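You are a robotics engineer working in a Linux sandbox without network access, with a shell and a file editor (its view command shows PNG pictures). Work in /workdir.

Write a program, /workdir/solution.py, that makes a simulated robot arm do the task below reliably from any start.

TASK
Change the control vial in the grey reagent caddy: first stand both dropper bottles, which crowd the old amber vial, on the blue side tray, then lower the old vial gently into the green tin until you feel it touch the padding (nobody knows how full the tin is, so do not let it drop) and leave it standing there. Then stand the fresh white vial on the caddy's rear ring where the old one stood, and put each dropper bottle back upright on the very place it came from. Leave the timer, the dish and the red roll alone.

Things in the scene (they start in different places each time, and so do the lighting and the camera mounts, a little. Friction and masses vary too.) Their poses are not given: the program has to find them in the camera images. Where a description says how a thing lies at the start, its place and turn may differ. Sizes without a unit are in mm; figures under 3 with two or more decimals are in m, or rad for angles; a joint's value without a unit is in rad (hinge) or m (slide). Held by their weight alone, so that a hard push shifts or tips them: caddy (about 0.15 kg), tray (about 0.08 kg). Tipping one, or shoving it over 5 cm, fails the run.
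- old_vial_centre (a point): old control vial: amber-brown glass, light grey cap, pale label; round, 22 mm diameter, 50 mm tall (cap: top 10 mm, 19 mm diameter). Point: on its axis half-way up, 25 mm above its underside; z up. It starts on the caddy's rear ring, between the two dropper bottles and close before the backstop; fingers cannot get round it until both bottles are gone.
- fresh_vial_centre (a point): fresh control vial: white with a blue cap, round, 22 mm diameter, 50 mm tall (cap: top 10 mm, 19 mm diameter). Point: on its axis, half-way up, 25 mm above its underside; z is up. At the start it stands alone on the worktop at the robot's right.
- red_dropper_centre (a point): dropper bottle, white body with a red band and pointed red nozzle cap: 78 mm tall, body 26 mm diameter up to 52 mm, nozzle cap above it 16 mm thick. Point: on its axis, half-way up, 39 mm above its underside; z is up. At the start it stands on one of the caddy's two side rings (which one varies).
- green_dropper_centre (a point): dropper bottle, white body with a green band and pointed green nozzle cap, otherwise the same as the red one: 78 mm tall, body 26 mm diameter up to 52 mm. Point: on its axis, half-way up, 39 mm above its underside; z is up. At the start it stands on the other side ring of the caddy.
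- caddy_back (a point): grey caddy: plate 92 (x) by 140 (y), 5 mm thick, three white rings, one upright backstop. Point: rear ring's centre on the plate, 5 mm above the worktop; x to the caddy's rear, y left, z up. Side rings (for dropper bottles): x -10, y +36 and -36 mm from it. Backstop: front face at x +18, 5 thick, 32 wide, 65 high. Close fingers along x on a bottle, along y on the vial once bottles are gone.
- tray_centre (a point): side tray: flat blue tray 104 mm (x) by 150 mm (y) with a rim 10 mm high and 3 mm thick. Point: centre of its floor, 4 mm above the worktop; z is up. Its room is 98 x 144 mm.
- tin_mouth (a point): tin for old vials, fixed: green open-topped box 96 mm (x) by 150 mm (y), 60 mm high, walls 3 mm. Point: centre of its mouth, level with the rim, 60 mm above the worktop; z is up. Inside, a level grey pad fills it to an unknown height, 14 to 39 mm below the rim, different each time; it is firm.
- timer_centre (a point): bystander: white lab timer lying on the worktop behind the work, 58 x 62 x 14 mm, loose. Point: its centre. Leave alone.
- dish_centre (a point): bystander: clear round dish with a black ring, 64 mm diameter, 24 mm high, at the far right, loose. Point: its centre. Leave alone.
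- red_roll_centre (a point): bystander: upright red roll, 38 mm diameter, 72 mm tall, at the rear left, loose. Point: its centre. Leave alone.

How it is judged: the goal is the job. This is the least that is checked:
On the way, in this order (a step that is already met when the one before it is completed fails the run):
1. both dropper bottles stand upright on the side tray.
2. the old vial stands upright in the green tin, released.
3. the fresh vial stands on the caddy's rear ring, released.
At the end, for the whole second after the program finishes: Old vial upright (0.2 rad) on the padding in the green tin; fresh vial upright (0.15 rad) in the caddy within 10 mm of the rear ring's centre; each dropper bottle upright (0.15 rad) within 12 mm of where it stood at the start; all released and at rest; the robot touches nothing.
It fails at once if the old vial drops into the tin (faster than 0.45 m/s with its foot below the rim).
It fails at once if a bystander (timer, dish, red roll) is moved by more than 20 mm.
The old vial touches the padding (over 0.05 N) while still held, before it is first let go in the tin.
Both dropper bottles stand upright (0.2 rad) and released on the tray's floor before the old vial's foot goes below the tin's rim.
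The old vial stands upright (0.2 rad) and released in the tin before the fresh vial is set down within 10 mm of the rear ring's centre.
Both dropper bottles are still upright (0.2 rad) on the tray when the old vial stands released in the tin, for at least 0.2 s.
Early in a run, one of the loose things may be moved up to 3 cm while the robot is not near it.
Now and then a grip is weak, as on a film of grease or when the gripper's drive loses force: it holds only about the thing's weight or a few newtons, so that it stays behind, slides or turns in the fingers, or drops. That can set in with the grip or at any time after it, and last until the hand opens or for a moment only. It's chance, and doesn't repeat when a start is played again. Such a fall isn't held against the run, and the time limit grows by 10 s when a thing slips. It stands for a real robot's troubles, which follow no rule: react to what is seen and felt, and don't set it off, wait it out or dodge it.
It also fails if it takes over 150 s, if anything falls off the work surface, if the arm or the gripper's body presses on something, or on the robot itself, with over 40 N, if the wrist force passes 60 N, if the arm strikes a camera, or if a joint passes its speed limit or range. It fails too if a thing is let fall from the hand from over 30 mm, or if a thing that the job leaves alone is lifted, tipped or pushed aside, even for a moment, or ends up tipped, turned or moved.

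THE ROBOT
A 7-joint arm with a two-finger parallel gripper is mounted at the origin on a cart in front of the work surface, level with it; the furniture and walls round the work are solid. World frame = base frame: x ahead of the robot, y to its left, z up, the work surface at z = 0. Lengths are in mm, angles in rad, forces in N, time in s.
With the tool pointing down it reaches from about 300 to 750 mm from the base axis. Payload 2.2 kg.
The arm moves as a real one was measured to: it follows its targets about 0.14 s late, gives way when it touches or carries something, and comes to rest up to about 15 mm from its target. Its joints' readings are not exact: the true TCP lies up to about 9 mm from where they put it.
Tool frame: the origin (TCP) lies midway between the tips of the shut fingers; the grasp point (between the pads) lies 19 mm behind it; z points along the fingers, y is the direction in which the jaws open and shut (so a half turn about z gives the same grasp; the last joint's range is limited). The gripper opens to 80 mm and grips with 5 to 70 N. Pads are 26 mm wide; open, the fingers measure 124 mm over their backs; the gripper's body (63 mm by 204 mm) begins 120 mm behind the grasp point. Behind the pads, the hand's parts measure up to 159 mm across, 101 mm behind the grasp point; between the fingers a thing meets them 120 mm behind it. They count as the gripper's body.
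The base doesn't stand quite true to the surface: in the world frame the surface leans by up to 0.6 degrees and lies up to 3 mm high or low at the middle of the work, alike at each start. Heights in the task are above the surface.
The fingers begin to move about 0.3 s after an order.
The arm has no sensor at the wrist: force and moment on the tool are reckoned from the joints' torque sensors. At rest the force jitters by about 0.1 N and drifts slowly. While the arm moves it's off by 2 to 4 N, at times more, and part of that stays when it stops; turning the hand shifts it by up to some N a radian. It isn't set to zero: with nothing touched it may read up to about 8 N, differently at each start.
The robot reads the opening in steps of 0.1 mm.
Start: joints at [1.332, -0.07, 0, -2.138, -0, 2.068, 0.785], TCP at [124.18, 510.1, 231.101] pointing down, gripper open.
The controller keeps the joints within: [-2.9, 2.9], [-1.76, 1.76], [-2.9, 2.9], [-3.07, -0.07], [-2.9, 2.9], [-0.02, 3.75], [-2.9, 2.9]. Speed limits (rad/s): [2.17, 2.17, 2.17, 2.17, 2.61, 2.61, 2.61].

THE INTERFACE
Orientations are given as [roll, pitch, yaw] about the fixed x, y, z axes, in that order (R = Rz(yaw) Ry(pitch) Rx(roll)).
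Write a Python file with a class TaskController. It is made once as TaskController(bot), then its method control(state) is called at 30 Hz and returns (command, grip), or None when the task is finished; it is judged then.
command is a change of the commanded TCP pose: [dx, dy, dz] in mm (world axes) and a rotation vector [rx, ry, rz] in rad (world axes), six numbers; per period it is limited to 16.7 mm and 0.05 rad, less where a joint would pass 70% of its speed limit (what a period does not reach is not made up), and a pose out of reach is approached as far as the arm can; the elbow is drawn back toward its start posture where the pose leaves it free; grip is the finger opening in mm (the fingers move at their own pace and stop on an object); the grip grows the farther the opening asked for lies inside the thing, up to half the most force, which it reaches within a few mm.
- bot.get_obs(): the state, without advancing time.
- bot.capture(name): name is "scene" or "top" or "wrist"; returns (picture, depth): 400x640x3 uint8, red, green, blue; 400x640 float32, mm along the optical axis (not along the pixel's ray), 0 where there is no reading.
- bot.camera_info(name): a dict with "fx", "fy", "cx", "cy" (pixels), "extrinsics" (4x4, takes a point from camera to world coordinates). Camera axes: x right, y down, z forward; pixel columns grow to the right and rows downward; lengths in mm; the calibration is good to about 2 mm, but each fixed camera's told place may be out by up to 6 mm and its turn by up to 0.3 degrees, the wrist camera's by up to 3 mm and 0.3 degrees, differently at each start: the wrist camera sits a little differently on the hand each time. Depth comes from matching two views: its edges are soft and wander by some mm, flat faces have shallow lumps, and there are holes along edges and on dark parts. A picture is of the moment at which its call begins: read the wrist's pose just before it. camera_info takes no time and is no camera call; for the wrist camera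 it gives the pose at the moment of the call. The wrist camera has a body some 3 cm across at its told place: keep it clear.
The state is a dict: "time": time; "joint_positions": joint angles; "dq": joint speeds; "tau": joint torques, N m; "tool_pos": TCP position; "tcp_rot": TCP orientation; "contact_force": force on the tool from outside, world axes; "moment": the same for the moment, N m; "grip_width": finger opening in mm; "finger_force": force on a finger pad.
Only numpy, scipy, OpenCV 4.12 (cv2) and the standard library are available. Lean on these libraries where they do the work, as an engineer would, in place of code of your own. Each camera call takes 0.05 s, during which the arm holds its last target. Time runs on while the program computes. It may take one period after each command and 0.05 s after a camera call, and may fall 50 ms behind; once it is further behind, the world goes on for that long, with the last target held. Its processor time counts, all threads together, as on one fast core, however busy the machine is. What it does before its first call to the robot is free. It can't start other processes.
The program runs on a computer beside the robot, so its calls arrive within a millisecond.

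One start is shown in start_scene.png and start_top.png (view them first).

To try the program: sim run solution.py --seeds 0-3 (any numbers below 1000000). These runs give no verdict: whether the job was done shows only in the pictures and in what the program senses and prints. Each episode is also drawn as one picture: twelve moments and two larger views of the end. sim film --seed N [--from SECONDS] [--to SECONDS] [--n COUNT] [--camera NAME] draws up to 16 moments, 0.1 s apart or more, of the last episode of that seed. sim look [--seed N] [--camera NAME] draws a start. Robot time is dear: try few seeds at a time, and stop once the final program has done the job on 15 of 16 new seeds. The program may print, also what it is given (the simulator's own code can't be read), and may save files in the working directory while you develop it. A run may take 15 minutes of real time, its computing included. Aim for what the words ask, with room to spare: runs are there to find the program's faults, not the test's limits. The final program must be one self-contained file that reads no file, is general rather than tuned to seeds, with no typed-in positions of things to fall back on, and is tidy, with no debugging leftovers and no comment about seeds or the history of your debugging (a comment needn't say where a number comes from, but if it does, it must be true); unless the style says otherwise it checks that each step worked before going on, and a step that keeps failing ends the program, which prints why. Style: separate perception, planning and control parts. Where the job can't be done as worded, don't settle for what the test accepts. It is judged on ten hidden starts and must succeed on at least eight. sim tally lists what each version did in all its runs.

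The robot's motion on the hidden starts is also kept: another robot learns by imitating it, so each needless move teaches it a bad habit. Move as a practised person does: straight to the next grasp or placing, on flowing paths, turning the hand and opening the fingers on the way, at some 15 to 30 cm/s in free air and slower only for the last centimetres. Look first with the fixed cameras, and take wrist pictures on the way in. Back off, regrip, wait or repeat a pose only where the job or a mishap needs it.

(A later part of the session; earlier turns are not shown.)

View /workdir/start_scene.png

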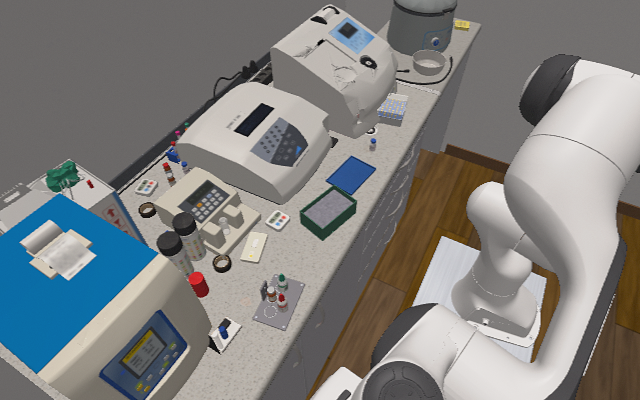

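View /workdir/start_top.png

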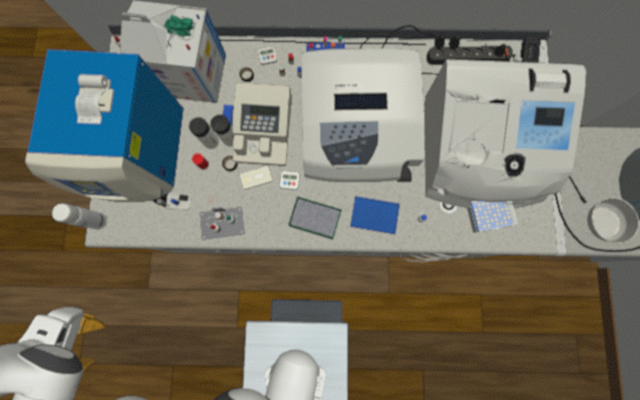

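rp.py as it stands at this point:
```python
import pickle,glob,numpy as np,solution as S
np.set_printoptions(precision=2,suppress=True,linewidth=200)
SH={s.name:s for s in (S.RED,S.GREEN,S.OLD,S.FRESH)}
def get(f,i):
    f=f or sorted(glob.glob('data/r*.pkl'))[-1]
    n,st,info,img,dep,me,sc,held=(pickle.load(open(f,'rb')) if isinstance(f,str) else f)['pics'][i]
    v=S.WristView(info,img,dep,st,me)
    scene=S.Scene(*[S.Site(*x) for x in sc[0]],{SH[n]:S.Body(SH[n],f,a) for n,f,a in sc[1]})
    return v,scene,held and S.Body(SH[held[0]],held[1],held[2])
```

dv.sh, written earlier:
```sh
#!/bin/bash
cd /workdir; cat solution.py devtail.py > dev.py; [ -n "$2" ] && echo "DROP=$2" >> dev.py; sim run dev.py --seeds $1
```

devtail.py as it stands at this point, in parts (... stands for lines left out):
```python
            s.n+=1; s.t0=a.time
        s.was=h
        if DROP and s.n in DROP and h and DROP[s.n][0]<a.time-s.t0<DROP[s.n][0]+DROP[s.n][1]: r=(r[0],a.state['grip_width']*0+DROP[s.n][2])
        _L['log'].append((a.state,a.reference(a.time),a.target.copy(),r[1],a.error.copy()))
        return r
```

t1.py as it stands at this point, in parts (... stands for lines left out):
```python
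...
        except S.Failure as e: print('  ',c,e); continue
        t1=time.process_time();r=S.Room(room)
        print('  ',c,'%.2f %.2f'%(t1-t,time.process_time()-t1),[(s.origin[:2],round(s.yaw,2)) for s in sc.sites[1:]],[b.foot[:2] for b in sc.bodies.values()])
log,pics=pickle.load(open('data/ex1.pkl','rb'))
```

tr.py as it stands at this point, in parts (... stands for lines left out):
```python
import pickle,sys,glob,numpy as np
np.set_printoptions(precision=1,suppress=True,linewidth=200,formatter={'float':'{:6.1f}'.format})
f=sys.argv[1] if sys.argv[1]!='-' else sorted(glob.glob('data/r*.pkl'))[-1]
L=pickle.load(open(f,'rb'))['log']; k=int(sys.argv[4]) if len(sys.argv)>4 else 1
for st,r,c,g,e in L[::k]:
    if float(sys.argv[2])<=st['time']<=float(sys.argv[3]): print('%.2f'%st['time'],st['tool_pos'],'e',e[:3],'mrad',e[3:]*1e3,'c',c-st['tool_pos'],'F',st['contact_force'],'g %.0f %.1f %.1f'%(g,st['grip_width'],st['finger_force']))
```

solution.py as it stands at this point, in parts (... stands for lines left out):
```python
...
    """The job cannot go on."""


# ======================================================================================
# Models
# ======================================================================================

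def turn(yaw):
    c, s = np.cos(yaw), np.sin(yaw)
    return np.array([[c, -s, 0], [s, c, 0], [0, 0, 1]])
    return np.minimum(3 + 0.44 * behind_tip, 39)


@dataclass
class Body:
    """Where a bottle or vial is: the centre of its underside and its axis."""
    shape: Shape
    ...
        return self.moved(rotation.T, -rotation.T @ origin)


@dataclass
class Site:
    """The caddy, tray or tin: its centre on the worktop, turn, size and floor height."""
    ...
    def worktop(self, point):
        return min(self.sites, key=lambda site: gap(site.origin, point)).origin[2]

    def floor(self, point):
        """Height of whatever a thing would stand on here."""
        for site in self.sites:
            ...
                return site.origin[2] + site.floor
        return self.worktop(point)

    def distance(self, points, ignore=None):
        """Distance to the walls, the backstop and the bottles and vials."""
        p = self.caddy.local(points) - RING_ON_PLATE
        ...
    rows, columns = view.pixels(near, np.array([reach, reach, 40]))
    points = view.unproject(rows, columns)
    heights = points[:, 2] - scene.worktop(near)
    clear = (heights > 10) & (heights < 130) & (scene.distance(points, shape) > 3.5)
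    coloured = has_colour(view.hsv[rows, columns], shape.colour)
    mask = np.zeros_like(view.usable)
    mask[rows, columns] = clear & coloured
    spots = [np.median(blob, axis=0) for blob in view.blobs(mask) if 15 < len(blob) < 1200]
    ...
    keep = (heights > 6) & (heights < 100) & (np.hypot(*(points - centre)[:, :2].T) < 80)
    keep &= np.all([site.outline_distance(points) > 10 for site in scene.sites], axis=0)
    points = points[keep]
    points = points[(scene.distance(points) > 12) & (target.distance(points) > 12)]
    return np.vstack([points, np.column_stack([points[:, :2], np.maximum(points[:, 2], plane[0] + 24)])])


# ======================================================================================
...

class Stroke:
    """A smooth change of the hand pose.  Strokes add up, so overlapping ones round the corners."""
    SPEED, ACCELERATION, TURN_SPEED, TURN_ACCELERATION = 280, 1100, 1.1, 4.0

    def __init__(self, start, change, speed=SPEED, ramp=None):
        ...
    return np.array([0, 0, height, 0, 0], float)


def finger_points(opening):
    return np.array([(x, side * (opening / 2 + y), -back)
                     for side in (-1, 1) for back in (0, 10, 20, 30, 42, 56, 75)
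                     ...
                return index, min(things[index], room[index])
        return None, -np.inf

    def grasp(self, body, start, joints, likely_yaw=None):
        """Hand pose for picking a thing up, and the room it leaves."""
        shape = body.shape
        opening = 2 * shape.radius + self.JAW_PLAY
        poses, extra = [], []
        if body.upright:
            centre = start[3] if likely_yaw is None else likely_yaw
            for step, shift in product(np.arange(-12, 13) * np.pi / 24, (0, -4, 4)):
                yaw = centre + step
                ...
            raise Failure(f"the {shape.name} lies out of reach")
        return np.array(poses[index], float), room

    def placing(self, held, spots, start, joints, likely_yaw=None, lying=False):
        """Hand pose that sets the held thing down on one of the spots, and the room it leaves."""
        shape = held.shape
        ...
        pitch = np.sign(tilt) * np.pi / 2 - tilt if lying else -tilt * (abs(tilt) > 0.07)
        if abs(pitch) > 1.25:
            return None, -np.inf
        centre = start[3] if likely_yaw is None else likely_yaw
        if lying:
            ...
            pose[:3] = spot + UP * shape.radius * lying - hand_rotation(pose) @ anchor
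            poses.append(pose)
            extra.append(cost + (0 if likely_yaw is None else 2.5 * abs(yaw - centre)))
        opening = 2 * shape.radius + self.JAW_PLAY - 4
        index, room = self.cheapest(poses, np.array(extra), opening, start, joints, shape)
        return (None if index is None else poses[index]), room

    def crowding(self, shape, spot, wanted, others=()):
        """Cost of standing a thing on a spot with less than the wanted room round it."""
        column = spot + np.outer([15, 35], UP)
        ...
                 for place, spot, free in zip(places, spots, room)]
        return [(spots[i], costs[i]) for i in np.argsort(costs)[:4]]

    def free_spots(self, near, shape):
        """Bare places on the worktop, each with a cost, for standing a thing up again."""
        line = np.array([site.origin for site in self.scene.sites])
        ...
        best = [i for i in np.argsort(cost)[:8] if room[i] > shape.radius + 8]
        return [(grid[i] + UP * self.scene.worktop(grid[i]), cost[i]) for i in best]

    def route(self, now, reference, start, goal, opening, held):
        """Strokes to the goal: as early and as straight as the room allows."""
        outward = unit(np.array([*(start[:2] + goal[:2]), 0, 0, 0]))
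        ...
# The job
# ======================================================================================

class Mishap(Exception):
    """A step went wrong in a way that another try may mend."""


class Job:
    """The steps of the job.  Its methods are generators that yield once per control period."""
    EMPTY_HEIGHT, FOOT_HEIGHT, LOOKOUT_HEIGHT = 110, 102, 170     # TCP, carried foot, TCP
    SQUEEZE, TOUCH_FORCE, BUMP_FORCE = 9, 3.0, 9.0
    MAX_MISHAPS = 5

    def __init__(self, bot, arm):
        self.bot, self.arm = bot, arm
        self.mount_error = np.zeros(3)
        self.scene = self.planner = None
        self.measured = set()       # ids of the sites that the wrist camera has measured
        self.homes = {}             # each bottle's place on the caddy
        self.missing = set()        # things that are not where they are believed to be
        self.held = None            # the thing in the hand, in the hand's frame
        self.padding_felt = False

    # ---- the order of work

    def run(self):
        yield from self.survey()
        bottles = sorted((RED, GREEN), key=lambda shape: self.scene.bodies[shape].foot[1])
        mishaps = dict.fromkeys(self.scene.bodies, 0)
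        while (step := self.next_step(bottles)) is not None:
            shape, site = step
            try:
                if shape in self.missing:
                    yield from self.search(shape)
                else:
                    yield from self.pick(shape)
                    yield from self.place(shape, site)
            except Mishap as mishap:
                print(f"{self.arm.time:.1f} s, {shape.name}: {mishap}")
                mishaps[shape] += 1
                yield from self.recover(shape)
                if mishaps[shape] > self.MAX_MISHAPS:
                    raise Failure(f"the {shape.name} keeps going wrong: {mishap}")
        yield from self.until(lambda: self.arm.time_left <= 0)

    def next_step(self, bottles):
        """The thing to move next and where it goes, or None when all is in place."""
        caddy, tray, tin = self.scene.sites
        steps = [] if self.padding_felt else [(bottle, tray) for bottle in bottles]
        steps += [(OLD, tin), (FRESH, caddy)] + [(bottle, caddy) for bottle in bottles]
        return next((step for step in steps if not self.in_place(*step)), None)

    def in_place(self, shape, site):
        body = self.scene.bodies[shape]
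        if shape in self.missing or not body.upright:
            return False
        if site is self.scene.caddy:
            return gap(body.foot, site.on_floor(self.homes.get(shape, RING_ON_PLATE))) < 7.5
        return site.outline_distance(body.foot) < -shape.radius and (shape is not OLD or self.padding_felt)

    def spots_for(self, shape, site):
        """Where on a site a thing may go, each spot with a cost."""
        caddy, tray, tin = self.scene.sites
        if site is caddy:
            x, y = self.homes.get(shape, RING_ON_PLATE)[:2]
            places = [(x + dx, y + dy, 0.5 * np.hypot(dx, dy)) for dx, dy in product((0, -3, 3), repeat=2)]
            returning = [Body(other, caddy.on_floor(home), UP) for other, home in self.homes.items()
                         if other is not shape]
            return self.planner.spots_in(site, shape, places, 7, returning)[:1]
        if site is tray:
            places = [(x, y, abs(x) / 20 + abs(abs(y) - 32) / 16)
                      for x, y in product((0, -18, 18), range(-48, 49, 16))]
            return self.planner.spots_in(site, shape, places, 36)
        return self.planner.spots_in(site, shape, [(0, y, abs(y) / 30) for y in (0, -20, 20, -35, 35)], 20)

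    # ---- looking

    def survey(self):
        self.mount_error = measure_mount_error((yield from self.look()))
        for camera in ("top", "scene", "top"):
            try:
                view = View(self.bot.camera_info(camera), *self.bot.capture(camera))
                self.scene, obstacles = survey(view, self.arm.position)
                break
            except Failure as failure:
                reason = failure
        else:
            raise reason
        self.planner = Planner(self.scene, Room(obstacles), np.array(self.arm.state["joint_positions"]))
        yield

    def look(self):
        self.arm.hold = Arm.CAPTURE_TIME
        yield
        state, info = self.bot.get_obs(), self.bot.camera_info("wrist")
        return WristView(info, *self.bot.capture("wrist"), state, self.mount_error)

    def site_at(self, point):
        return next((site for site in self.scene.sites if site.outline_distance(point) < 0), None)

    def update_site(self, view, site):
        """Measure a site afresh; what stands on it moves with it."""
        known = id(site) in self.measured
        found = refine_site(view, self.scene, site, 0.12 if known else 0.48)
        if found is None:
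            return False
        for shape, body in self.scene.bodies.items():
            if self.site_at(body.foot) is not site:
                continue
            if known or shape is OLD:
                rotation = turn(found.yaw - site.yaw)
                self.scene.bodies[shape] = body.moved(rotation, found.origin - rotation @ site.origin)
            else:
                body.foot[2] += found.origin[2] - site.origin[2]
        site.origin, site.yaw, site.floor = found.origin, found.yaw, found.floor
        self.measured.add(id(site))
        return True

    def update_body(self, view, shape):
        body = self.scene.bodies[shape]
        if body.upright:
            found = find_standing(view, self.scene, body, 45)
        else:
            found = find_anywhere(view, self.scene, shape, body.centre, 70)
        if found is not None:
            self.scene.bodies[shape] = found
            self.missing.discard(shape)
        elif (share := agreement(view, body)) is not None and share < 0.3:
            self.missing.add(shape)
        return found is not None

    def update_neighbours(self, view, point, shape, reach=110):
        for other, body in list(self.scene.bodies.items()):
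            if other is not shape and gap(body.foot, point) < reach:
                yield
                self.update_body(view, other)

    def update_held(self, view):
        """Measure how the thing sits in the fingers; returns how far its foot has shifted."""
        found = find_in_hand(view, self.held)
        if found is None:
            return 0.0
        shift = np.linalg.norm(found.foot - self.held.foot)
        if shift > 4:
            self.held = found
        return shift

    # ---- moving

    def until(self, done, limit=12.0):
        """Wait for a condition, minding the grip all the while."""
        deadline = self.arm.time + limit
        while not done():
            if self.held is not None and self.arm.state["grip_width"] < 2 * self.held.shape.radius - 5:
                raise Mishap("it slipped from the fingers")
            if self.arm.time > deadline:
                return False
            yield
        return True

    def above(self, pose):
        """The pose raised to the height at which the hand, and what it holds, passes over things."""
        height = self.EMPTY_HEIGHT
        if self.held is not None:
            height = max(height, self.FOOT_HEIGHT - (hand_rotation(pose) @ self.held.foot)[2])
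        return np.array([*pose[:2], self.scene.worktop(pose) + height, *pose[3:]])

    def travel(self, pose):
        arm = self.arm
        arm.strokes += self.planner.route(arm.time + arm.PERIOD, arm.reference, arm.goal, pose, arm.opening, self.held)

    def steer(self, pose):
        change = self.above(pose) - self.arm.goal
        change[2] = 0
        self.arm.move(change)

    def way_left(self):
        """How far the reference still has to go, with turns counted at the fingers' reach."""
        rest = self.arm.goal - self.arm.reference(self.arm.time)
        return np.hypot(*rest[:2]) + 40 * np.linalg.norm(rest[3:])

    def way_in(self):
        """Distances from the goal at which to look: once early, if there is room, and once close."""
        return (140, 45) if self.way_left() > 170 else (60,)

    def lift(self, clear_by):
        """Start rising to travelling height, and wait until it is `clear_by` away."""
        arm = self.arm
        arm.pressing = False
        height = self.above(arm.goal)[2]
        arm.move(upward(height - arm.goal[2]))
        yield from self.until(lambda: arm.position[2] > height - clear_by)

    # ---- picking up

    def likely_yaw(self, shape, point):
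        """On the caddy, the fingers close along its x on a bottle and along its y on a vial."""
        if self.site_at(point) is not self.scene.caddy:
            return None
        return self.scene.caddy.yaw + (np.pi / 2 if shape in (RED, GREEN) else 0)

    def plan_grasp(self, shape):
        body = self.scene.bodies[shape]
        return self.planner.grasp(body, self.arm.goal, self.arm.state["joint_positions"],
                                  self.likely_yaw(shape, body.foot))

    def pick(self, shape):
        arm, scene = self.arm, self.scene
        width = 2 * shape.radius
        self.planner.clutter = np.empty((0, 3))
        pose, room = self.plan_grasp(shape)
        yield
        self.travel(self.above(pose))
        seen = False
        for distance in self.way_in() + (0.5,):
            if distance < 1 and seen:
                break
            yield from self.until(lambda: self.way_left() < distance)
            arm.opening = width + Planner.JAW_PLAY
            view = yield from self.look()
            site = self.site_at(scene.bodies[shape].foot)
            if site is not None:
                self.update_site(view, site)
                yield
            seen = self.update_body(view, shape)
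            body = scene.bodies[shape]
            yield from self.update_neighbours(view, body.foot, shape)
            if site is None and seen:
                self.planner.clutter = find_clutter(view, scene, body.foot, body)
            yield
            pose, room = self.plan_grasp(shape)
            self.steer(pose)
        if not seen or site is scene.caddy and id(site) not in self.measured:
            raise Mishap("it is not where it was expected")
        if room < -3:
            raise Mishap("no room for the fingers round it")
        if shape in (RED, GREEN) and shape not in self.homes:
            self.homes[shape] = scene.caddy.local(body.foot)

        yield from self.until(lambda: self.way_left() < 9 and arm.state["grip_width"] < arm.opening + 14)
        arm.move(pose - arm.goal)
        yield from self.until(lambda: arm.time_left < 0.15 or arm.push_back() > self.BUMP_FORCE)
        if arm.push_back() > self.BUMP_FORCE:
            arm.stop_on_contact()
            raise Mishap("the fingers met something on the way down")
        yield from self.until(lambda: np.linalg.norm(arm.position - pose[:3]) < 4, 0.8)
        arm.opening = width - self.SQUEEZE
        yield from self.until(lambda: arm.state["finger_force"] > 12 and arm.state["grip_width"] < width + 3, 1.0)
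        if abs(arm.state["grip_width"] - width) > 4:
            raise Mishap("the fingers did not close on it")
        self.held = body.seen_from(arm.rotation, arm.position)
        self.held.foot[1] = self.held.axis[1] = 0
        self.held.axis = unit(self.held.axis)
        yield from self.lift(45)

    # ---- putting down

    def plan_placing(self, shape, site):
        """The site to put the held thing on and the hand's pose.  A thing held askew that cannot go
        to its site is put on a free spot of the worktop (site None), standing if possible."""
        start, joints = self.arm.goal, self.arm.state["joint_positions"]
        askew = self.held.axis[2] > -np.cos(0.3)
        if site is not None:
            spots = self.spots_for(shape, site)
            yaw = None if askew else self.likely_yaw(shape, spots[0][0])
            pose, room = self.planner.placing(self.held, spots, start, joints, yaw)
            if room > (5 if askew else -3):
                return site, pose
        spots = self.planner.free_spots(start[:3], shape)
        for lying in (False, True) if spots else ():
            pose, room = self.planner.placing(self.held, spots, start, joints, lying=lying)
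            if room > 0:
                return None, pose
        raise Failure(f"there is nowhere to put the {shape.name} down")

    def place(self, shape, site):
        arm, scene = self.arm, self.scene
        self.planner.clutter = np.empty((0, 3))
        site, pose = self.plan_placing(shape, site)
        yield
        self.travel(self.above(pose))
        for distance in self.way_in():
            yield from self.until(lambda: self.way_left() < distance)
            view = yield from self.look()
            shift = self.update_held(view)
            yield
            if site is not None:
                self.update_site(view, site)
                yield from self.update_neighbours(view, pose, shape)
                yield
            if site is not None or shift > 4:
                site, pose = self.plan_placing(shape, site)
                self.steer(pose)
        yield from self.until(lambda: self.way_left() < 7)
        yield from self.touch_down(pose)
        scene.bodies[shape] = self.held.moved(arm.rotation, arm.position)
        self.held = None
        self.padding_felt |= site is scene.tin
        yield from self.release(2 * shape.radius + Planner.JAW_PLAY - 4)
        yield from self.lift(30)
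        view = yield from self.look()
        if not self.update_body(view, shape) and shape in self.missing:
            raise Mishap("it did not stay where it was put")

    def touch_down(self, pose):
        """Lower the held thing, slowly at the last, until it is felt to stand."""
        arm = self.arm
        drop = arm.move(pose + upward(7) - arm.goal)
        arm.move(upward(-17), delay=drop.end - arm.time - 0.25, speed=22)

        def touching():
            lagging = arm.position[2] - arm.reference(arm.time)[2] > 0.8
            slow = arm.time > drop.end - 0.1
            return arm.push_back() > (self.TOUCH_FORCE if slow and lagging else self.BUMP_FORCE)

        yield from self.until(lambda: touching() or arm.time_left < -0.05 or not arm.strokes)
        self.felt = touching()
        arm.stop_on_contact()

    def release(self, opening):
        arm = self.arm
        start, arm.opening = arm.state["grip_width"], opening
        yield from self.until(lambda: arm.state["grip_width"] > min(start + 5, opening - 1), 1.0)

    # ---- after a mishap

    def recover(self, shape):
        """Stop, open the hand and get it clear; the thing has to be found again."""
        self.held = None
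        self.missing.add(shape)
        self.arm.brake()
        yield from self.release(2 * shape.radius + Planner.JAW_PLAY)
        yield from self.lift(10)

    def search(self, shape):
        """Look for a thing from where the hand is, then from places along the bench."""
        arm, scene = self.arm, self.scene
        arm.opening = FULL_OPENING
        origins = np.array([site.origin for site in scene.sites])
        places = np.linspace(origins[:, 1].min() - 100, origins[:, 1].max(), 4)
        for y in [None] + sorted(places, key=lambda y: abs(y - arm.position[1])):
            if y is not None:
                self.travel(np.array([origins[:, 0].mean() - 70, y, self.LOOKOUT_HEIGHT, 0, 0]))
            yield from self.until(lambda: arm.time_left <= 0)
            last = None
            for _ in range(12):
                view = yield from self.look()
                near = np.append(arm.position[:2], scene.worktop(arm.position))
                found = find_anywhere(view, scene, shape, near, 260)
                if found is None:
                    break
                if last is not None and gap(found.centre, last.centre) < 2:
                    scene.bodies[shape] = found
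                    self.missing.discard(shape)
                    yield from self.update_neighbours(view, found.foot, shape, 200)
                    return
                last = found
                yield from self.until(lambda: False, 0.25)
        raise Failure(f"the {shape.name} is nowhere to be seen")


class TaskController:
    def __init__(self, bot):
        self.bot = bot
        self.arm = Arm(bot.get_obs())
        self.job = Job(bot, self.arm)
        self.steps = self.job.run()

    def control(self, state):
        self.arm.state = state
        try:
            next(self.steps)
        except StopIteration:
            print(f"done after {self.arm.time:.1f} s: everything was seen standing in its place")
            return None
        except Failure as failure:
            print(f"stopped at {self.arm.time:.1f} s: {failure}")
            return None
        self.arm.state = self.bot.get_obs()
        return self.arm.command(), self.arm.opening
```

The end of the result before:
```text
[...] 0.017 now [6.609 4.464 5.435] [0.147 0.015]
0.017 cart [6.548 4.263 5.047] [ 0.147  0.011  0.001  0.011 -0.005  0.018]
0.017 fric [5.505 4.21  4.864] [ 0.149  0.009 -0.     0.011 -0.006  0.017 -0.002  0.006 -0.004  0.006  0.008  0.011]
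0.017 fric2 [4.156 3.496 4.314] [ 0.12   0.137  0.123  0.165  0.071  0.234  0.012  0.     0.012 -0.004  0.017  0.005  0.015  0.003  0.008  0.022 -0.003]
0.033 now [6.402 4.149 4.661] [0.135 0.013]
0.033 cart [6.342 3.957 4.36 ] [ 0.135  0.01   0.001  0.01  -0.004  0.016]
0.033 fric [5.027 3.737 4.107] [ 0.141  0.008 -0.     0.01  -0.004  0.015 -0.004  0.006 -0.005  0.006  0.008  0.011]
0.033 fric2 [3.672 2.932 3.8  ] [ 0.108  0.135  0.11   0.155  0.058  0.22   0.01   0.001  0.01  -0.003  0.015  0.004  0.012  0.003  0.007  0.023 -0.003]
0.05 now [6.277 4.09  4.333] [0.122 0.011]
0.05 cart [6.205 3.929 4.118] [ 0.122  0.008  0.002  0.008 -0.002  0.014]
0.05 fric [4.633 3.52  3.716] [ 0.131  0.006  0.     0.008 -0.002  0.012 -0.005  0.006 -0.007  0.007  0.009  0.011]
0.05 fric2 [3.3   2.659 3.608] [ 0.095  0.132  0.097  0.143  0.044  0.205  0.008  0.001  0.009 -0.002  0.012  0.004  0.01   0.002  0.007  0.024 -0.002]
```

```bash
cd /workdir; python3 - <<'E'
s=open('solution.py').read()
def rep(a,b,n=1):
    global s
    assert s.count(a)>=1,a
    s=s.replace(a,b)
def between(a,b,new):
    global s
    i=s.index(a); j=s.index(b,i); s=s[:i]+new+s[j:]
rep("= 280, 1100, 1.1, 4.0","= 270, 850, 1.15, 3.5")
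rep('''    points = points[(scene.distance(points) > 12) & (target.distance(points) > 12)]
''','''    points = points[(scene.distance(points) > 12) & (target.distance(points) > 12)]
    points = points[cKDTree(points).query_ball_point(points, 7, return_length=True) >= 4]
''')
rep('''    clear = (heights > 10) & (heights < 130) & (scene.distance(points, shape) > 3.5)
''','''    clear = (heights > 10) & (heights < 130)
    clear[clear] = scene.distance(points[clear], shape) > 3.5
''')
between("    def route(","\n\n# ======================================================================================\n# Control",'''    def slack(self, path, opening, held):
        """Room to spare along a path.  It may be as tight as its ends are, but only close to them."""
        things, room = self.clearances(path, opening, held and held.shape, held)
        wanted = [min(things[end], self.NEAR_MARGIN) - 1.5 + 0.7 * sideways(path - path[end]) for end in (0, -1)]
        return min((things - np.minimum(np.minimum(*wanted), 13)).min(),
                   room.min() - min(self.ROOM_MARGIN, room[0] - 3, room[-1] - 3))

    def route(self, now, reference, start, goal, opening, held):
        """Strokes to the goal: as early and as straight as the room allows."""
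        outward = unit(np.array([*(start[:2] + goal[:2]), 0, 0, 0]))
        best, best_slack = None, -np.inf
        for bow, rise, delay in [(0, 0, 0), (0, 0, 0.08), (0, 0, 0.16), (0, 0, 0.3), (40, 0, 0.2),
                                 (0, 40, 0.3), (90, 0, 0.3), (50, 80, 0.5)]:
            main = Stroke(now + delay, goal - start)
            strokes = [main]
            if bow or rise:
                detour = upward(rise) - bow * outward
                out = Stroke(now + (0 if rise else delay), detour)
                strokes += [out, Stroke(max(main.end - (out.end - out.start), out.end - 0.3), -detour)]
            end = max(stroke.end for stroke in strokes)
            times = now + (end - now) * np.linspace(0, 1, 28) ** 1.5
            slack = self.slack(reference(times) + sum(stroke.at(times) for stroke in strokes), opening, held)
            if slack > best_slack + 1 or slack >= 0:
                best, best_slack = strokes, slack
            if slack >= 0:
                break
        return best

    def descent(self, now, reference, arrival, change, opening, held):
        """The stroke down to a grasp or placing, begun as long before the arrival as the room allows."""
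        for start in np.arange(max(now, arrival + 0.25 - Stroke(0, change).end), arrival - 0.1, 0.07):
            stroke = Stroke(start, change)
            times = np.linspace(start, stroke.end, 14)
            if self.slack(reference(times) + stroke.at(times), opening, held) >= 0:
                return stroke
        return Stroke(max(now, arrival - 0.1), change)
''')
rep('''def finger_points(''','''def sideways(change):
    """Size of a pose change apart from its height, with turns counted at the fingers' reach."""
    return np.hypot(change[..., 0], change[..., 1]) + 40 * np.hypot(change[..., 3], change[..., 4])


def finger_points(''')
between("class Mishap(","class TaskController",'''class Mishap(Exception):
    """A step went wrong in a way that another try may mend."""


class Job:
    """The steps of the job.  Those that take time are generators that yield once per control period."""
    EMPTY_HEIGHT, FOOT_HEIGHT = 112, 105        # travelling heights of the TCP and of a carried foot
    LOOK_DISTANCES = (170, 95, 45, 0.5)         # from the goal; the last ones only if it is not yet sure
    SQUEEZE_OPENING, FIRM_GRIP = 6, 15
    TOUCH_FORCE, BUMP_FORCE, CREEP_SPEED = 3.0, 9.0, 17
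    MAX_MISHAPS = 5

    def __init__(self, bot, arm):
        self.bot, self.arm = bot, arm
        self.mount_error = np.zeros(3)
        self.scene = self.planner = None
        self.measured = set()       # sites and things that the wrist camera has seen
        self.missing = set()        # things that are not where they are believed to be
        self.homes = {}             # each bottle's place on the caddy
        self.held = None            # the thing in the hand, in the hand's frame
        self.padding_felt = False
        self.last_look = 0.0

    # ---- the order of work

    def run(self):
        yield from self.survey()
        bottles = sorted((RED, GREEN), key=lambda shape: self.scene.bodies[shape].foot[1])
        mishaps = dict.fromkeys(self.scene.bodies, 0)
        while (step := self.next_step(bottles)) is not None:
            shape, site = step
            try:
                if shape in self.missing:
                    yield from self.search(shape)
                else:
                    yield from self.pick(shape)
                    yield from self.place(shape, site)
            except Mishap as mishap:
                print(f"{self.arm.time:.1f} s, {shape.name}: {mishap}")
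                mishaps[shape] += 1
                yield from self.recover(shape)
                if mishaps[shape] > self.MAX_MISHAPS:
                    raise Failure(f"the {shape.name} keeps going wrong: {mishap}")
            if self.next_step(bottles) is None:
                yield from self.until(lambda: self.arm.time_left <= 0)
                yield from self.update_neighbours((yield from self.look()), self.arm.position, None)

    def next_step(self, bottles):
        """The thing to move next and where it goes, or None when all is in place."""
        caddy, tray, tin = self.scene.sites
        steps = [] if self.padding_felt else [(bottle, tray) for bottle in bottles]
        steps += [(OLD, tin), (FRESH, caddy)] + [(bottle, caddy) for bottle in bottles]
        return next((step for step in steps if not self.in_place(*step)), None)

    def in_place(self, shape, site):
        body = self.scene.bodies[shape]
        if shape in self.missing or not body.upright:
            return False
        if site is self.scene.caddy:
            return gap(body.foot, site.on_floor(self.homes.get(shape, RING_ON_PLATE))) < 7.5
        return site.outline_distance(body.foot) < -shape.radius and (shape is not OLD or self.padding_felt)

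    # ---- looking

    def survey(self):
        self.mount_error = measure_mount_error((yield from self.look()))
        for camera in ("top", "top", "scene"):
            try:
                view = View(self.bot.camera_info(camera), *self.bot.capture(camera))
                self.scene, obstacles = survey(view, self.arm.position)
                break
            except Failure as failure:
                reason = failure
        else:
            raise reason
        self.planner = Planner(self.scene, Room(obstacles), np.array(self.arm.state["joint_positions"]))
        yield

    def look(self):
        self.arm.hold = Arm.CAPTURE_TIME
        yield
        state, info = self.bot.get_obs(), self.bot.camera_info("wrist")
        self.last_look = state["time"]
        return WristView(info, *self.bot.capture("wrist"), state, self.mount_error)

    def update_site(self, view, site):
        """Measure a site afresh; what stands on it moves with it."""
        known = site in self.measured
        found = refine_site(view, self.scene, site, 0.12 if known else 0.48)
        if found is None:
            return False
        for shape, body in self.scene.bodies.items():
            if self.scene.site_at(body.foot) is not site:
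                continue
            if known or shape is OLD and shape not in self.measured:
                rotation = turn(found.yaw - site.yaw)
                self.scene.bodies[shape] = body.moved(rotation, found.origin - rotation @ site.origin)
            else:
                body.foot[2] += found.origin[2] - site.origin[2]
        site.origin, site.yaw, site.floor = found.origin, found.yaw, found.floor
        self.measured.add(site)
        return True

    def update_body(self, view, shape):
        body = self.scene.bodies[shape]
        if body.upright:
            found = find_standing(view, self.scene, body, 45)
        else:
            found = find_anywhere(view, self.scene, shape, body.centre, 70)
        if found is not None:
            self.scene.bodies[shape] = found
            self.measured.add(shape)
            self.missing.discard(shape)
        elif (share := agreement(view, body)) is not None and share < 0.3:
            self.missing.add(shape)
        return found is not None

    def update_neighbours(self, view, point, shape, reach=110):
        """Measure the other things near a point; tells whether the wrist camera knows them all."""
        others = [other for other, body in self.scene.bodies.items()
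                  if other is not shape and gap(body.foot, point) < reach]
        if others:
            yield
        for other in others:
            self.update_body(view, other)
        return self.measured.issuperset(others)

    def update_held(self, view):
        """Measure how the thing sits in the fingers; tells whether it has shifted."""
        found = find_in_hand(view, self.held)
        if found is None or (np.linalg.norm(found.foot - self.held.foot) < 4
                             and found.axis @ self.held.axis > np.cos(0.12)):
            return False
        self.held = found
        return True

    # ---- moving

    def until(self, done, limit=12.0):
        """Wait for a condition, minding the grip all the while."""
        deadline = self.arm.time + limit
        while self.arm.time < deadline:
            if self.held is not None and self.arm.state["grip_width"] < self.SQUEEZE_OPENING + 2:
                raise Mishap("it slipped from the fingers")
            if done():
                return True
            yield
        return False

    def above(self, pose):
        """The pose raised to the height at which the hand, and what it holds, passes over things."""
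        height = self.EMPTY_HEIGHT
        if self.held is not None:
            height = max(height, self.FOOT_HEIGHT - (hand_rotation(pose) @ self.held.foot)[2])
        return np.array([*pose[:2], self.scene.worktop(pose) + height, *pose[3:]])

    def travel(self, pose):
        arm = self.arm
        arm.strokes += self.planner.route(arm.time, arm.reference, arm.goal, pose, arm.opening, self.held)

    def steer(self, pose):
        """Bend the way under way toward a point above a new pose."""
        change = self.above(pose) - self.arm.goal
        change[2] *= change[2] > 5
        self.arm.move(change)

    def way_left(self):
        return sideways(self.arm.goal - self.arm.reference(self.arm.time))

    def way_in(self):
        """Distances from the goal at which to look."""
        return [distance for distance in self.LOOK_DISTANCES if distance < max(self.way_left() - 30, 50)]

    def descend(self, pose):
        arm = self.arm
        change, arrival = pose - arm.goal, arm.time + arm.time_left
        opening = max(arm.opening, arm.state["grip_width"] - 20) if self.held is None else 2 * self.held.shape.radius
        arm.strokes.append(self.planner.descent(arm.time, arm.reference, arrival, change, opening, self.held))
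        return arm.strokes[-1]

    def lift(self, first):
        """Start rising to travelling height, and wait for the first part of the way."""
        arm = self.arm
        arm.pressing = False
        start, rise = arm.position[2], max(self.above(arm.goal)[2] - arm.goal[2], 0)
        arm.move(upward(rise))
        yield from self.until(lambda: arm.position[2] > start + first or arm.time_left <= 0)

    # ---- picking up

    def plan_grasp(self, shape):
        return self.planner.grasp(self.scene.bodies[shape], self.arm.goal, self.arm.state["joint_positions"])

    def pick(self, shape):
        arm, scene = self.arm, self.scene
        pose = yield from self.reach_for(shape)
        body = scene.bodies[shape]
        if shape in (RED, GREEN) and shape not in self.homes:
            self.homes[shape] = scene.caddy.local(body.foot)
        yield from self.until(lambda: arm.state["grip_width"] < arm.opening + 30)
        self.descend(pose)
        yield from self.until(lambda: arm.time_left < 0.22 or arm.push_back() > self.BUMP_FORCE)
        if arm.push_back() > self.BUMP_FORCE:
            arm.stop_on_contact()
            raise Mishap("the fingers met something on the way down")
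        yield from self.grip(shape)
        self.held = body.seen_from(arm.rotation, arm.position)
        self.held.foot[1] = self.held.axis[1] = 0
        self.held.axis = unit(self.held.axis)
        yield from self.lift(22)
        if self.update_held((yield from self.look())) and body.upright:
            yield from self.put_back(body)
            raise Mishap("it shifted in the fingers as it was lifted")

    def reach_for(self, shape):
        """Go above a thing, measuring it on the way in; returns the pose in which to grasp it."""
        arm, scene = self.arm, self.scene
        self.planner.clutter = np.empty((0, 3))
        pose, room = self.plan_grasp(shape)
        self.travel(self.above(pose))
        for distance in self.way_in():
            yield from self.until(lambda: self.way_left() < distance)
            arm.opening = 2 * shape.radius + Planner.JAW_PLAY
            view = yield from self.look()
            expected = scene.bodies[shape].centre
            site = scene.site_at(expected)
            seen = site is None or self.update_site(view, site) or site is not scene.caddy
            seen &= self.update_body(view, shape)
            body = scene.bodies[shape]
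            sure = yield from self.update_neighbours(view, body.foot, shape)
            if site is None and seen:
                self.planner.clutter = find_clutter(view, scene, body.foot, body)
            pose, room = self.plan_grasp(shape)
            self.steer(pose)
            if seen and sure and distance < 100 and gap(expected, body.centre) < 4:
                break
        if not seen:
            raise Mishap("it is not where it was expected")
        if room < -3:
            raise Mishap("no room for the fingers round it")
        return pose

    def grip(self, shape):
        """Close on the thing; a grip that feels weak is opened and taken again."""
        arm, width = self.arm, 2 * shape.radius
        for _ in range(3):
            arm.opening = self.SQUEEZE_OPENING
            yield from self.until(lambda: arm.state["grip_width"] < width + 1, 1.0)
            firm = yield from self.until(lambda: arm.state["finger_force"] > self.FIRM_GRIP, 0.25)
            if not -6 < arm.state["grip_width"] - width < 3:
                raise Mishap("the fingers did not close on it")
            if firm:
                return
            print(f"{arm.time:.1f} s, {shape.name}: weak grip, taking it again")
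            yield from self.release(shape)
        raise Mishap("the grip stays weak")

    def put_back(self, body):
        """Stand the held thing where it was taken from."""
        arm = self.arm
        arm.brake()
        pose, _ = self.planner.placing(self.held, [(body.foot, 0)], arm.goal, arm.state["joint_positions"])
        if pose is None:
            pose = arm.goal + upward(body.foot[2] - self.held.moved(arm.rotation, arm.goal[:3]).skin()[0][:, 2].min())
        arm.move((pose - arm.goal) * [1, 1, 0, 1, 1])
        yield from self.touch_down(pose)

    # ---- putting down

    def plan_placing(self, shape, site, planned=None):
        """The site to put the held thing on, the place on it and the hand's pose.  A thing held askew
        that cannot go to its site is put on a free spot of the worktop (site None), standing if possible."""
        start, joints, planner = self.arm.goal, self.arm.state["joint_positions"], self.planner
        askew = self.held.axis[2] > -np.cos(0.3)
        if site is not None:
            pose, room = planner.placing(self.held, planner.spots(shape, site, self.homes, planned), start, joints)
            if room > (5 if askew else -3):
                return site, site.local(self.held.moved(hand_rotation(pose), pose[:3]).foot), pose
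        spots = planner.free_spots(start[:3], shape)
        for lying in (False, True) if spots else ():
            pose, room = planner.placing(self.held, spots, start, joints, lying)
            if room > 0:
                return None, None, pose
        raise Failure(f"there is nowhere to put the {shape.name} down")

    def place(self, shape, site):
        arm, scene = self.arm, self.scene
        site, pose = yield from self.carry(shape, site)
        yield from self.touch_down(pose)
        scene.bodies[shape] = self.held.moved(arm.rotation, arm.position)
        self.held = None
        self.padding_felt |= site is scene.tin
        yield from self.release(shape)
        yield from self.lift(25)
        if not self.update_body((yield from self.look()), shape):
            yield from self.until(lambda: arm.time_left <= 0)
            if not self.update_body((yield from self.look()), shape):
                raise Mishap("it did not stay where it was put")

    def carry(self, shape, site):
        """Take the held thing above its place, watching it; returns the site and the pose to lower to."""
        arm = self.arm
        self.planner.clutter = np.empty((0, 3))
        site, place, pose = self.plan_placing(shape, site)
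        self.travel(self.above(pose))
        distances = self.way_in()
        while distances:
            due = yield from self.until(lambda: self.way_left() < distances[0],
                                        0.5 if self.way_left() > distances[0] + 190 else 5)
            view = yield from self.look()
            shifted, seen, planned = self.update_held(view), site is None, pose
            if due and site is not None:
                seen = self.update_site(view, site)
                yield from self.update_neighbours(view, pose, shape)
            if shifted or due and site is not None:
                site, place, pose = self.plan_placing(shape, site, place)
                self.steer(pose)
            if due and distances.pop(0) < 100 and seen and gap(planned, pose) < 4:
                break
        return site, pose

    def touch_down(self, pose):
        """Lower the held thing, slowly at the last, until it is felt to stand or seen to ride up in the fingers."""
        arm = self.arm
        drop = self.descend(pose + upward(6))
        arm.move(upward(-14), drop.end - arm.time - 0.3, speed=self.CREEP_SPEED)

        def touching():
            held_up = arm.time > drop.end - 0.1 and arm.position[2] - arm.reference(arm.time)[2] > 0.8
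            return arm.push_back() > (self.TOUCH_FORCE if held_up else self.BUMP_FORCE)

        for _ in range(4):
            yield from self.until(lambda: touching() or arm.time_left <= 0)
            if touching():
                break
            before = self.held.moved(arm.rotation, arm.position).foot[2]
            if self.update_held((yield from self.look())):
                if self.held.moved(arm.rotation, arm.position).foot[2] > before + 2:
                    break
            arm.move(upward(-5), speed=self.CREEP_SPEED)
        else:
            raise Failure(f"nothing is felt under the {self.held.shape.name}")
        arm.stop_on_contact()

    def release(self, shape):
        arm, width = self.arm, 2 * shape.radius
        arm.opening = width + Planner.JAW_PLAY - 4
        yield from self.until(lambda: arm.state["grip_width"] > width + 3, 1.0)

    # ---- after a mishap

    def recover(self, shape):
        """Stop, open the hand and get it clear; the thing has to be found again."""
        self.held = None
        self.missing.add(shape)
        self.arm.brake()
        yield from self.release(shape)
        yield from self.lift(70)

    def search(self, shape):
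        """Look for a thing from where the hand is, then from places along the bench, until it is seen at rest."""
        arm, scene = self.arm, self.scene
        for lookout in [None] + self.planner.lookouts(arm.position):
            if lookout is not None:
                arm.opening = FULL_OPENING
                self.travel(lookout)
            yield from self.until(lambda: arm.time_left <= 0)
            last = None
            for _ in range(16):
                view = yield from self.look()
                near = np.append(arm.position[:2], scene.worktop(arm.position))
                found = find_anywhere(view, scene, shape, near, 260)
                if found is None:
                    break
                if found.upright or last is not None and gap(found.centre, last.centre) < 1.5:
                    scene.bodies[shape] = found
                    self.missing.discard(shape)
                    yield from self.update_neighbours(view, found.foot, shape, 200)
                    return
                last = found
                yield from self.until(lambda: False, 0.25)
        raise Failure(f"the {shape.name} is nowhere to be seen")


''')
rep("@dataclass\nclass Site","@dataclass(eq=False)\nclass Site")
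between("    def floor(self, point):","    def distance(self, points, ignore",'''    def site_at(self, point):
        return next((site for site in self.sites if site.outline_distance(point) < 0), None)

    def floor(self, point):
        """Height of whatever a thing would stand on here."""
        site = self.site_at(point)
        return self.worktop(point) if site is None else site.origin[2] + site.floor

''')
rep("def grasp(self, body, start, joints, likely_yaw=None):","def grasp(self, body, start, joints):")
rep('''            centre = start[3] if likely_yaw is None else likely_yaw
            for step, shift in product(np.arange(-12, 13) * np.pi / 24, (0, -4, 4)):
                yaw = centre + step
                poses.append([*(body.foot + UP * shape.grip_height + shift * turn(yaw)[:, 0]), yaw, 0])
                extra.append(0.3 * abs(shift) + (0 if likely_yaw is None else 2.5 * abs(step)))
''','''            for (yaw, cost), shift in product(self.yaws(shape, body.foot, start), (0, -4, 4)):
                poses.append([*(body.foot + UP * shape.grip_height + shift * turn(yaw)[:, 0]), yaw, 0])
                extra.append(cost + 0.3 * abs(shift))
''')
rep("    def grasp(self,",'''    def yaws(self, shape, point, start, stride=1):
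        """Turns of the hand to try, each with a cost.  On the caddy the fingers had best close
        along its x on a bottle and along its y on a vial."""
        steps = np.arange(-12, 13, stride) * np.pi / 24
        if self.scene.site_at(point) is not self.scene.caddy:
            return [(start[3] + step, 0) for step in steps]
        best = self.scene.caddy.yaw + (np.pi / 2 if shape in (RED, GREEN) else 0)
        return [(best + step, 2.5 * abs(step)) for step in steps]

    def grasp(self,''')
rep("spots, start, joints, likely_yaw=None, lying=False)","spots, start, joints, lying=False)")
between("        centre = start[3] if likely_yaw is None else likely_yaw","        opening = 2 * shape.radius + self.JAW_PLAY - 4",'''        if lying:
            yaws = [(-np.pi / 2, 0), (np.pi / 2, 0)]
        elif abs(pitch) > 0.3:
            yaws = [(start[3] + step * np.pi / 9, 0) for step in range(-9, 10)]
        else:
            yaws = self.yaws(shape, spots[0][0], start, 1 if len(spots) == 1 else 3)
        poses, extra = [], []
        for (spot, spot_cost), (yaw, yaw_cost) in product(spots, yaws):
            pose = np.array([0, 0, 0, yaw, pitch])
            anchor = held.centre if lying else held.foot
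            pose[:3] = spot + UP * shape.radius * lying - hand_rotation(pose) @ anchor
            poses.append(pose)
            extra.append(spot_cost + yaw_cost)
''')
between("    def crowding(","    def free_spots(",'''    def spots(self, shape, site, homes, planned):
        """The best spots on a site for a thing to stand on, each with a cost."""
        caddy, tray, _ = self.scene.sites
        returning, count = [], 4
        if site is caddy:
            x, y = homes.get(shape, RING_ON_PLATE)[:2]
            places = [(x + dx, y + dy, 0.5 * np.hypot(dx, dy)) for dx, dy in product((0, -3, 3), repeat=2)]
            returning = [Body(other, caddy.on_floor(home), UP) for other, home in homes.items() if other is not shape]
            wanted, count = self.NEAR_MARGIN, 1
        elif site is tray:
            places = [(x, y, abs(x) / 20 + abs(abs(y) - 32) / 16)
                      for x, y in product((0, -18, 18), range(-48, 49, 16))]
            wanted = 36
        else:
            places, wanted = [(0, y, abs(y) / 30) for y in (0, -20, 20, -35, 35)], 20
        spots = np.array([site.on_floor(place) for place in places])
        columns = spots[:, None] + np.outer([15, 35], UP)
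        room = np.min([self.scene.distance(columns, shape)] + [body.distance(columns) for body in returning], (0, 2))
        costs = np.array(places)[:, 2] + 5 * np.maximum(1 - (room - shape.radius) / wanted, 0) ** 2
        if site is not caddy:
            costs += 0.2 * np.maximum(45 - self.room.distance(spots), 0)
            costs += [0 if planned is None else 0.08 * gap(place, planned) for place in places]
        return [(spots[i], costs[i]) for i in np.argsort(costs)[:count]]

    def lookouts(self, near):
        """Poses from which the wrist camera sees stretches of the bench, the likeliest first."""
        line = np.array([site.origin for site in self.scene.sites])
        ys = sorted(np.linspace(line[:, 1].min() - 120, line[:, 1].max(), 4), key=lambda y: abs(y - near[1]))
        poses = np.array([(line[:, 0].mean() + x, y, z, 0, 0) for x, z in ((-70, 170), (40, 200)) for y in ys])
        return list(poses[self.clearances(poses, FULL_OPENING)[1] > self.ROOM_MARGIN])

''')
rep("        self.last_look = 0.0\n","");rep('''        self.last_look = state["time"]\n''',"")
rep("everything was seen standing in its place","everything stands in its place")
open('solution.py','w').write(s)
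d=open('devtail.py').read()
d=d.replace("a.error.copy()))","a.error.copy(),a.target_rotation.copy()))").replace("_wm(Arm,","_wm(Planner,'descent',lambda a,r: f'delay {r.start-a[1]:.2f} before arrival {a[3]-r.start:.2f}')\n_wm(Arm,")
open('devtail.py','w').write(d)
E
sed -i 's/for st,r,c,g,e in/for st,r,c,g,e,*_ in/' tr.py
cat > t2.py <<'E'
from rp import *
import time
log,pics=pickle.load(open('data/ex1.pkl','rb'))
for i in (8,9):
    st,info,img,dep=pics[i]; v=S.WristView(info,img,dep,st,np.array([-2.1,.7,0]))
    _,sc,_=get(sorted(glob.glob('data/r*.pkl'))[0],4)
    for sh in (S.RED,S.GREEN,S.OLD,S.FRESH):
        t=time.time();b=S.find_anywhere(v,sc,sh,np.r_[st['tool_pos'][:2],0],260); print(sh.name,b and (b.foot,b.axis,S.agreement(v,b)),round(time.time()-t,2))
        if b: sc.bodies[sh]=b
D=pickle.load(open(sorted(glob.glob('data/r*.pkl'))[0],'rb'))
for i in range(4,32):
    v,sc,h=get(D,i);print(i,end=': ')
    for sh in (S.RED,S.GREEN,S.OLD,S.FRESH):
        if h and h.shape is sh: continue
        b=S.find_anywhere(v,sc,sh,np.r_[v.tcp[:2],0],260); print(sh.name[:3],b and '%.0f %.2f %.2f'%(np.linalg.norm(b.foot-sc.bodies[sh].foot),b.axis[2],S.agreement(v,b)),'(%.0f)'%S.gap(v.tcp,sc.bodies[sh].foot),end=' | ')
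    print()
E
python3 t2.py
```

```bash
cd /workdir; ./dv.sh 1-3
```

```text
red bottle (array([ 482.89, -200.72,   19.09]), array([-0.1 , -1.  , -0.01]), 0.9264214046822743) 0.12
green bottle (array([ 451.12, -247.86,    5.62]), array([0., 0., 1.]), 0.9176470588235294) 0.1
old vial (array([ 454.2 , -208.38,    4.65]), array([0., 0., 1.]), 0.8828828828828829) 0.07
fresh vial (array([ 534.08, -335.22,    0.63]), array([0., 0., 1.]), 0.6428571428571429) 0.13
red bottle (array([ 482.89, -200.74,   19.17]), array([-0.1 , -1.  , -0.01]), 0.9175257731958762) 0.1
green bottle (array([ 451.3 , -247.99,    5.3 ]), array([0., 0., 1.]), 0.9666666666666667) 0.11
old vial (array([ 454.19, -208.35,    4.66]), array([0., 0., 1.]), 0.8627450980392157) 0.06
fresh vial (array([ 534.22, -334.99,    0.67]), array([0., 0., 1.]), 0.6588235294117647) 0.22
4: red None (109) | old 2 1.00 0.87 (137) | fre None (267) | 
5: red 4 1.00 0.95 (211) | old None (241) | fre 346 -0.01 0.69 (366) | 
6: red None (301) | gre 1 1.00 0.95 (3) | old None (333) | fre None (450) | 
7: red 2 1.00 0.94 (122) | gre None (179) | old 2 1.00 0.88 (154) | fre 245 0.11 0.86 (275) | 
8: red 1 1.00 0.93 (36) | gre None (265) | old 1 1.00 0.83 (68) | fre 248 0.07 0.75 (194) | 
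9: gre None (190) | old 1 1.00 0.85 (143) | fre 250 0.01 0.83 (266) | 
10: gre 1 1.00 0.92 (94) | old None (240) | fre 347 0.01 0.62 (363) | 
11: red 1 1.00 0.98 (3) | gre 0 1.00 0.92 (63) | old None (270) | fre None (391) | 
12: red 1 1.00 0.95 (167) | gre 1 1.00 0.97 (230) | old 2 1.00 0.82 (103) | fre 7 1.00 0.87 (234) | 
13: red 2 1.00 0.96 (239) | gre 2 1.00 1.00 (302) | old 1 1.00 0.76 (29) | fre 325 -0.01 0.93 (169) | 
14: red 2 1.00 0.91 (103) | gre 2 1.00 0.92 (46) | fre None (494) | 
15: red 3 1.00 0.93 (186) | gre 3 1.00 0.95 (125) | fre None (576) | 
16: red 3 1.00 0.93 (218) | gre 3 1.00 0.94 (156) | old 2 1.00 0.82 (5) | fre None (607) | 
17: red 3 1.00 0.95 (260) | gre 2 1.00 0.97 (319) | old None (476) | fre 324 0.01 0.91 (131) | 
18: red None (393) | gre None (453) | old None (609) | fre 330 0.03 0.92 (7) | 
19: red None (363) | gre None (423) | old None (580) | 
20: red 3 1.00 0.92 (297) | gre 3 1.00 0.97 (359) | old None (516) | 
21: red 3 1.00 0.97 (278) | gre None (340) | old None (496) | fre 240 -0.01 0.94 (4) | 
22: red 1 1.00 0.95 (63) | gre 1 1.00 0.94 (124) | old 2 1.00 0.91 (280) | fre 3 1.00 0.89 (215) | 
23: red 1 1.00 0.94 (28) | gre 1 1.00 0.96 (37) | old 2 1.00 0.88 (193) | fre 270 -0.03 0.69 (303) | 
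24: red 2 1.00 0.97 (203) | old None (422) | fre 201 0.19 0.81 (76) | 
25: red None (270) | old None (488) | fre 0 1.00 0.73 (24) | 
26: red None (310) | gre 0 1.00 0.98 (4) | old None (528) | fre 1 1.00 0.64 (38) | 
27: red 2 1.00 0.92 (122) | gre 3 1.00 0.97 (190) | old None (340) | fre 271 -0.01 0.67 (156) | 
28: red 1 1.00 0.92 (34) | gre None (278) | old None (252) | fre 261 -0.02 0.78 (244) | 
29: gre 3 1.00 0.97 (201) | old None (330) | fre 6 0.98 0.89 (166) | 
30: gre None (103) | old None (428) | fre 222 -0.01 0.79 (67) | 
31: red 1 1.00 0.96 (3) | gre 3 1.00 0.93 (77) | old None (457) | fre 3 1.00 0.75 (38) |
```

```text
seed 1: stopped at 116.38 s: the program stopped with an error, or used up its computing time (116.38 s, 0.23 s of it while the program computed)
  peaks (forces smoothed over 0.04 s; joint_speed as a share of its limit): {'wrist_N': 17.51, 'joint_speed': 0.72}
  printed:
    Traceback (most recent call last):
      File "/workdir/dev.py", line 1388, in control
        fn='/workdir/data/r%d.pkl'%(_tm.time_ns()//10**6%10**8); _pk.dump(_L,open(fn,'wb')); print(fn); return None
                                                                 ~~~~~~~~^^^^^^^^^^^^^^^^^^
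    OSError: [Errno 27] File too large
    2.5 s, green bottle: it is not where it was expected
    43.8 s, fresh vial: it did not stay where it was put
    59.2 s, fresh vial: the fingers did not close on it
    73.8 s, fresh vial: it is not where it was expected
    86.8 s, fresh vial: it is not where it was expected
    99.4 s, fresh vial: it is not where it was expected
    115.3 s, fresh vial: the fingers did not close on it
    stopped at 116.4 s: the fresh vial keeps going wrong: the fingers did not close on it
seed 2: stopped at 39.66 s: the program stopped with an error, or used up its computing time (39.66 s, 0.14 s of it while the program computed)
  peaks (forces smoothed over 0.04 s; joint_speed as a share of its limit): {'wrist_N': 8.36, 'joint_speed': 0.5}
  printed:
    Traceback (most recent call last):
      File "/workdir/dev.py", line 1388, in control
        fn='/workdir/data/r%d.pkl'%(_tm.time_ns()//10**6%10**8); _pk.dump(_L,open(fn,'wb')); print(fn); return None
                                                                 ~~~~~~~~^^^^^^^^^^^^^^^^^^
    OSError: [Errno 27] File too large
    done after 39.7 s: everything stands in its place
seed 3: stopped at 35.98 s: the program stopped with an error, or used up its computing time (35.98 s, 0.12 s of it while the program computed)
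  peaks (forces smoothed over 0.04 s; joint_speed as a share of its limit): {'wrist_N': 8.41, 'joint_speed': 0.62}
  printed:
    Traceback (most recent call last):
      File "/workdir/dev.py", line 1388, in control
        fn='/workdir/data/r%d.pkl'%(_tm.time_ns()//10**6%10**8); _pk.dump(_L,open(fn,'wb')); print(fn); return None
                                                                 ~~~~~~~~^^^^^^^^^^^^^^^^^^
    OSError: [Errno 27] File too large
    done after 36.0 s: everything stands in its place
seed 1 drawn, picture: /workdir/pics/film_24_1.png
seed 2 drawn, picture: /workdir/pics/film_24_2.png
seed 3 drawn, picture: /workdir/pics/film_24_3.png
3 run
```

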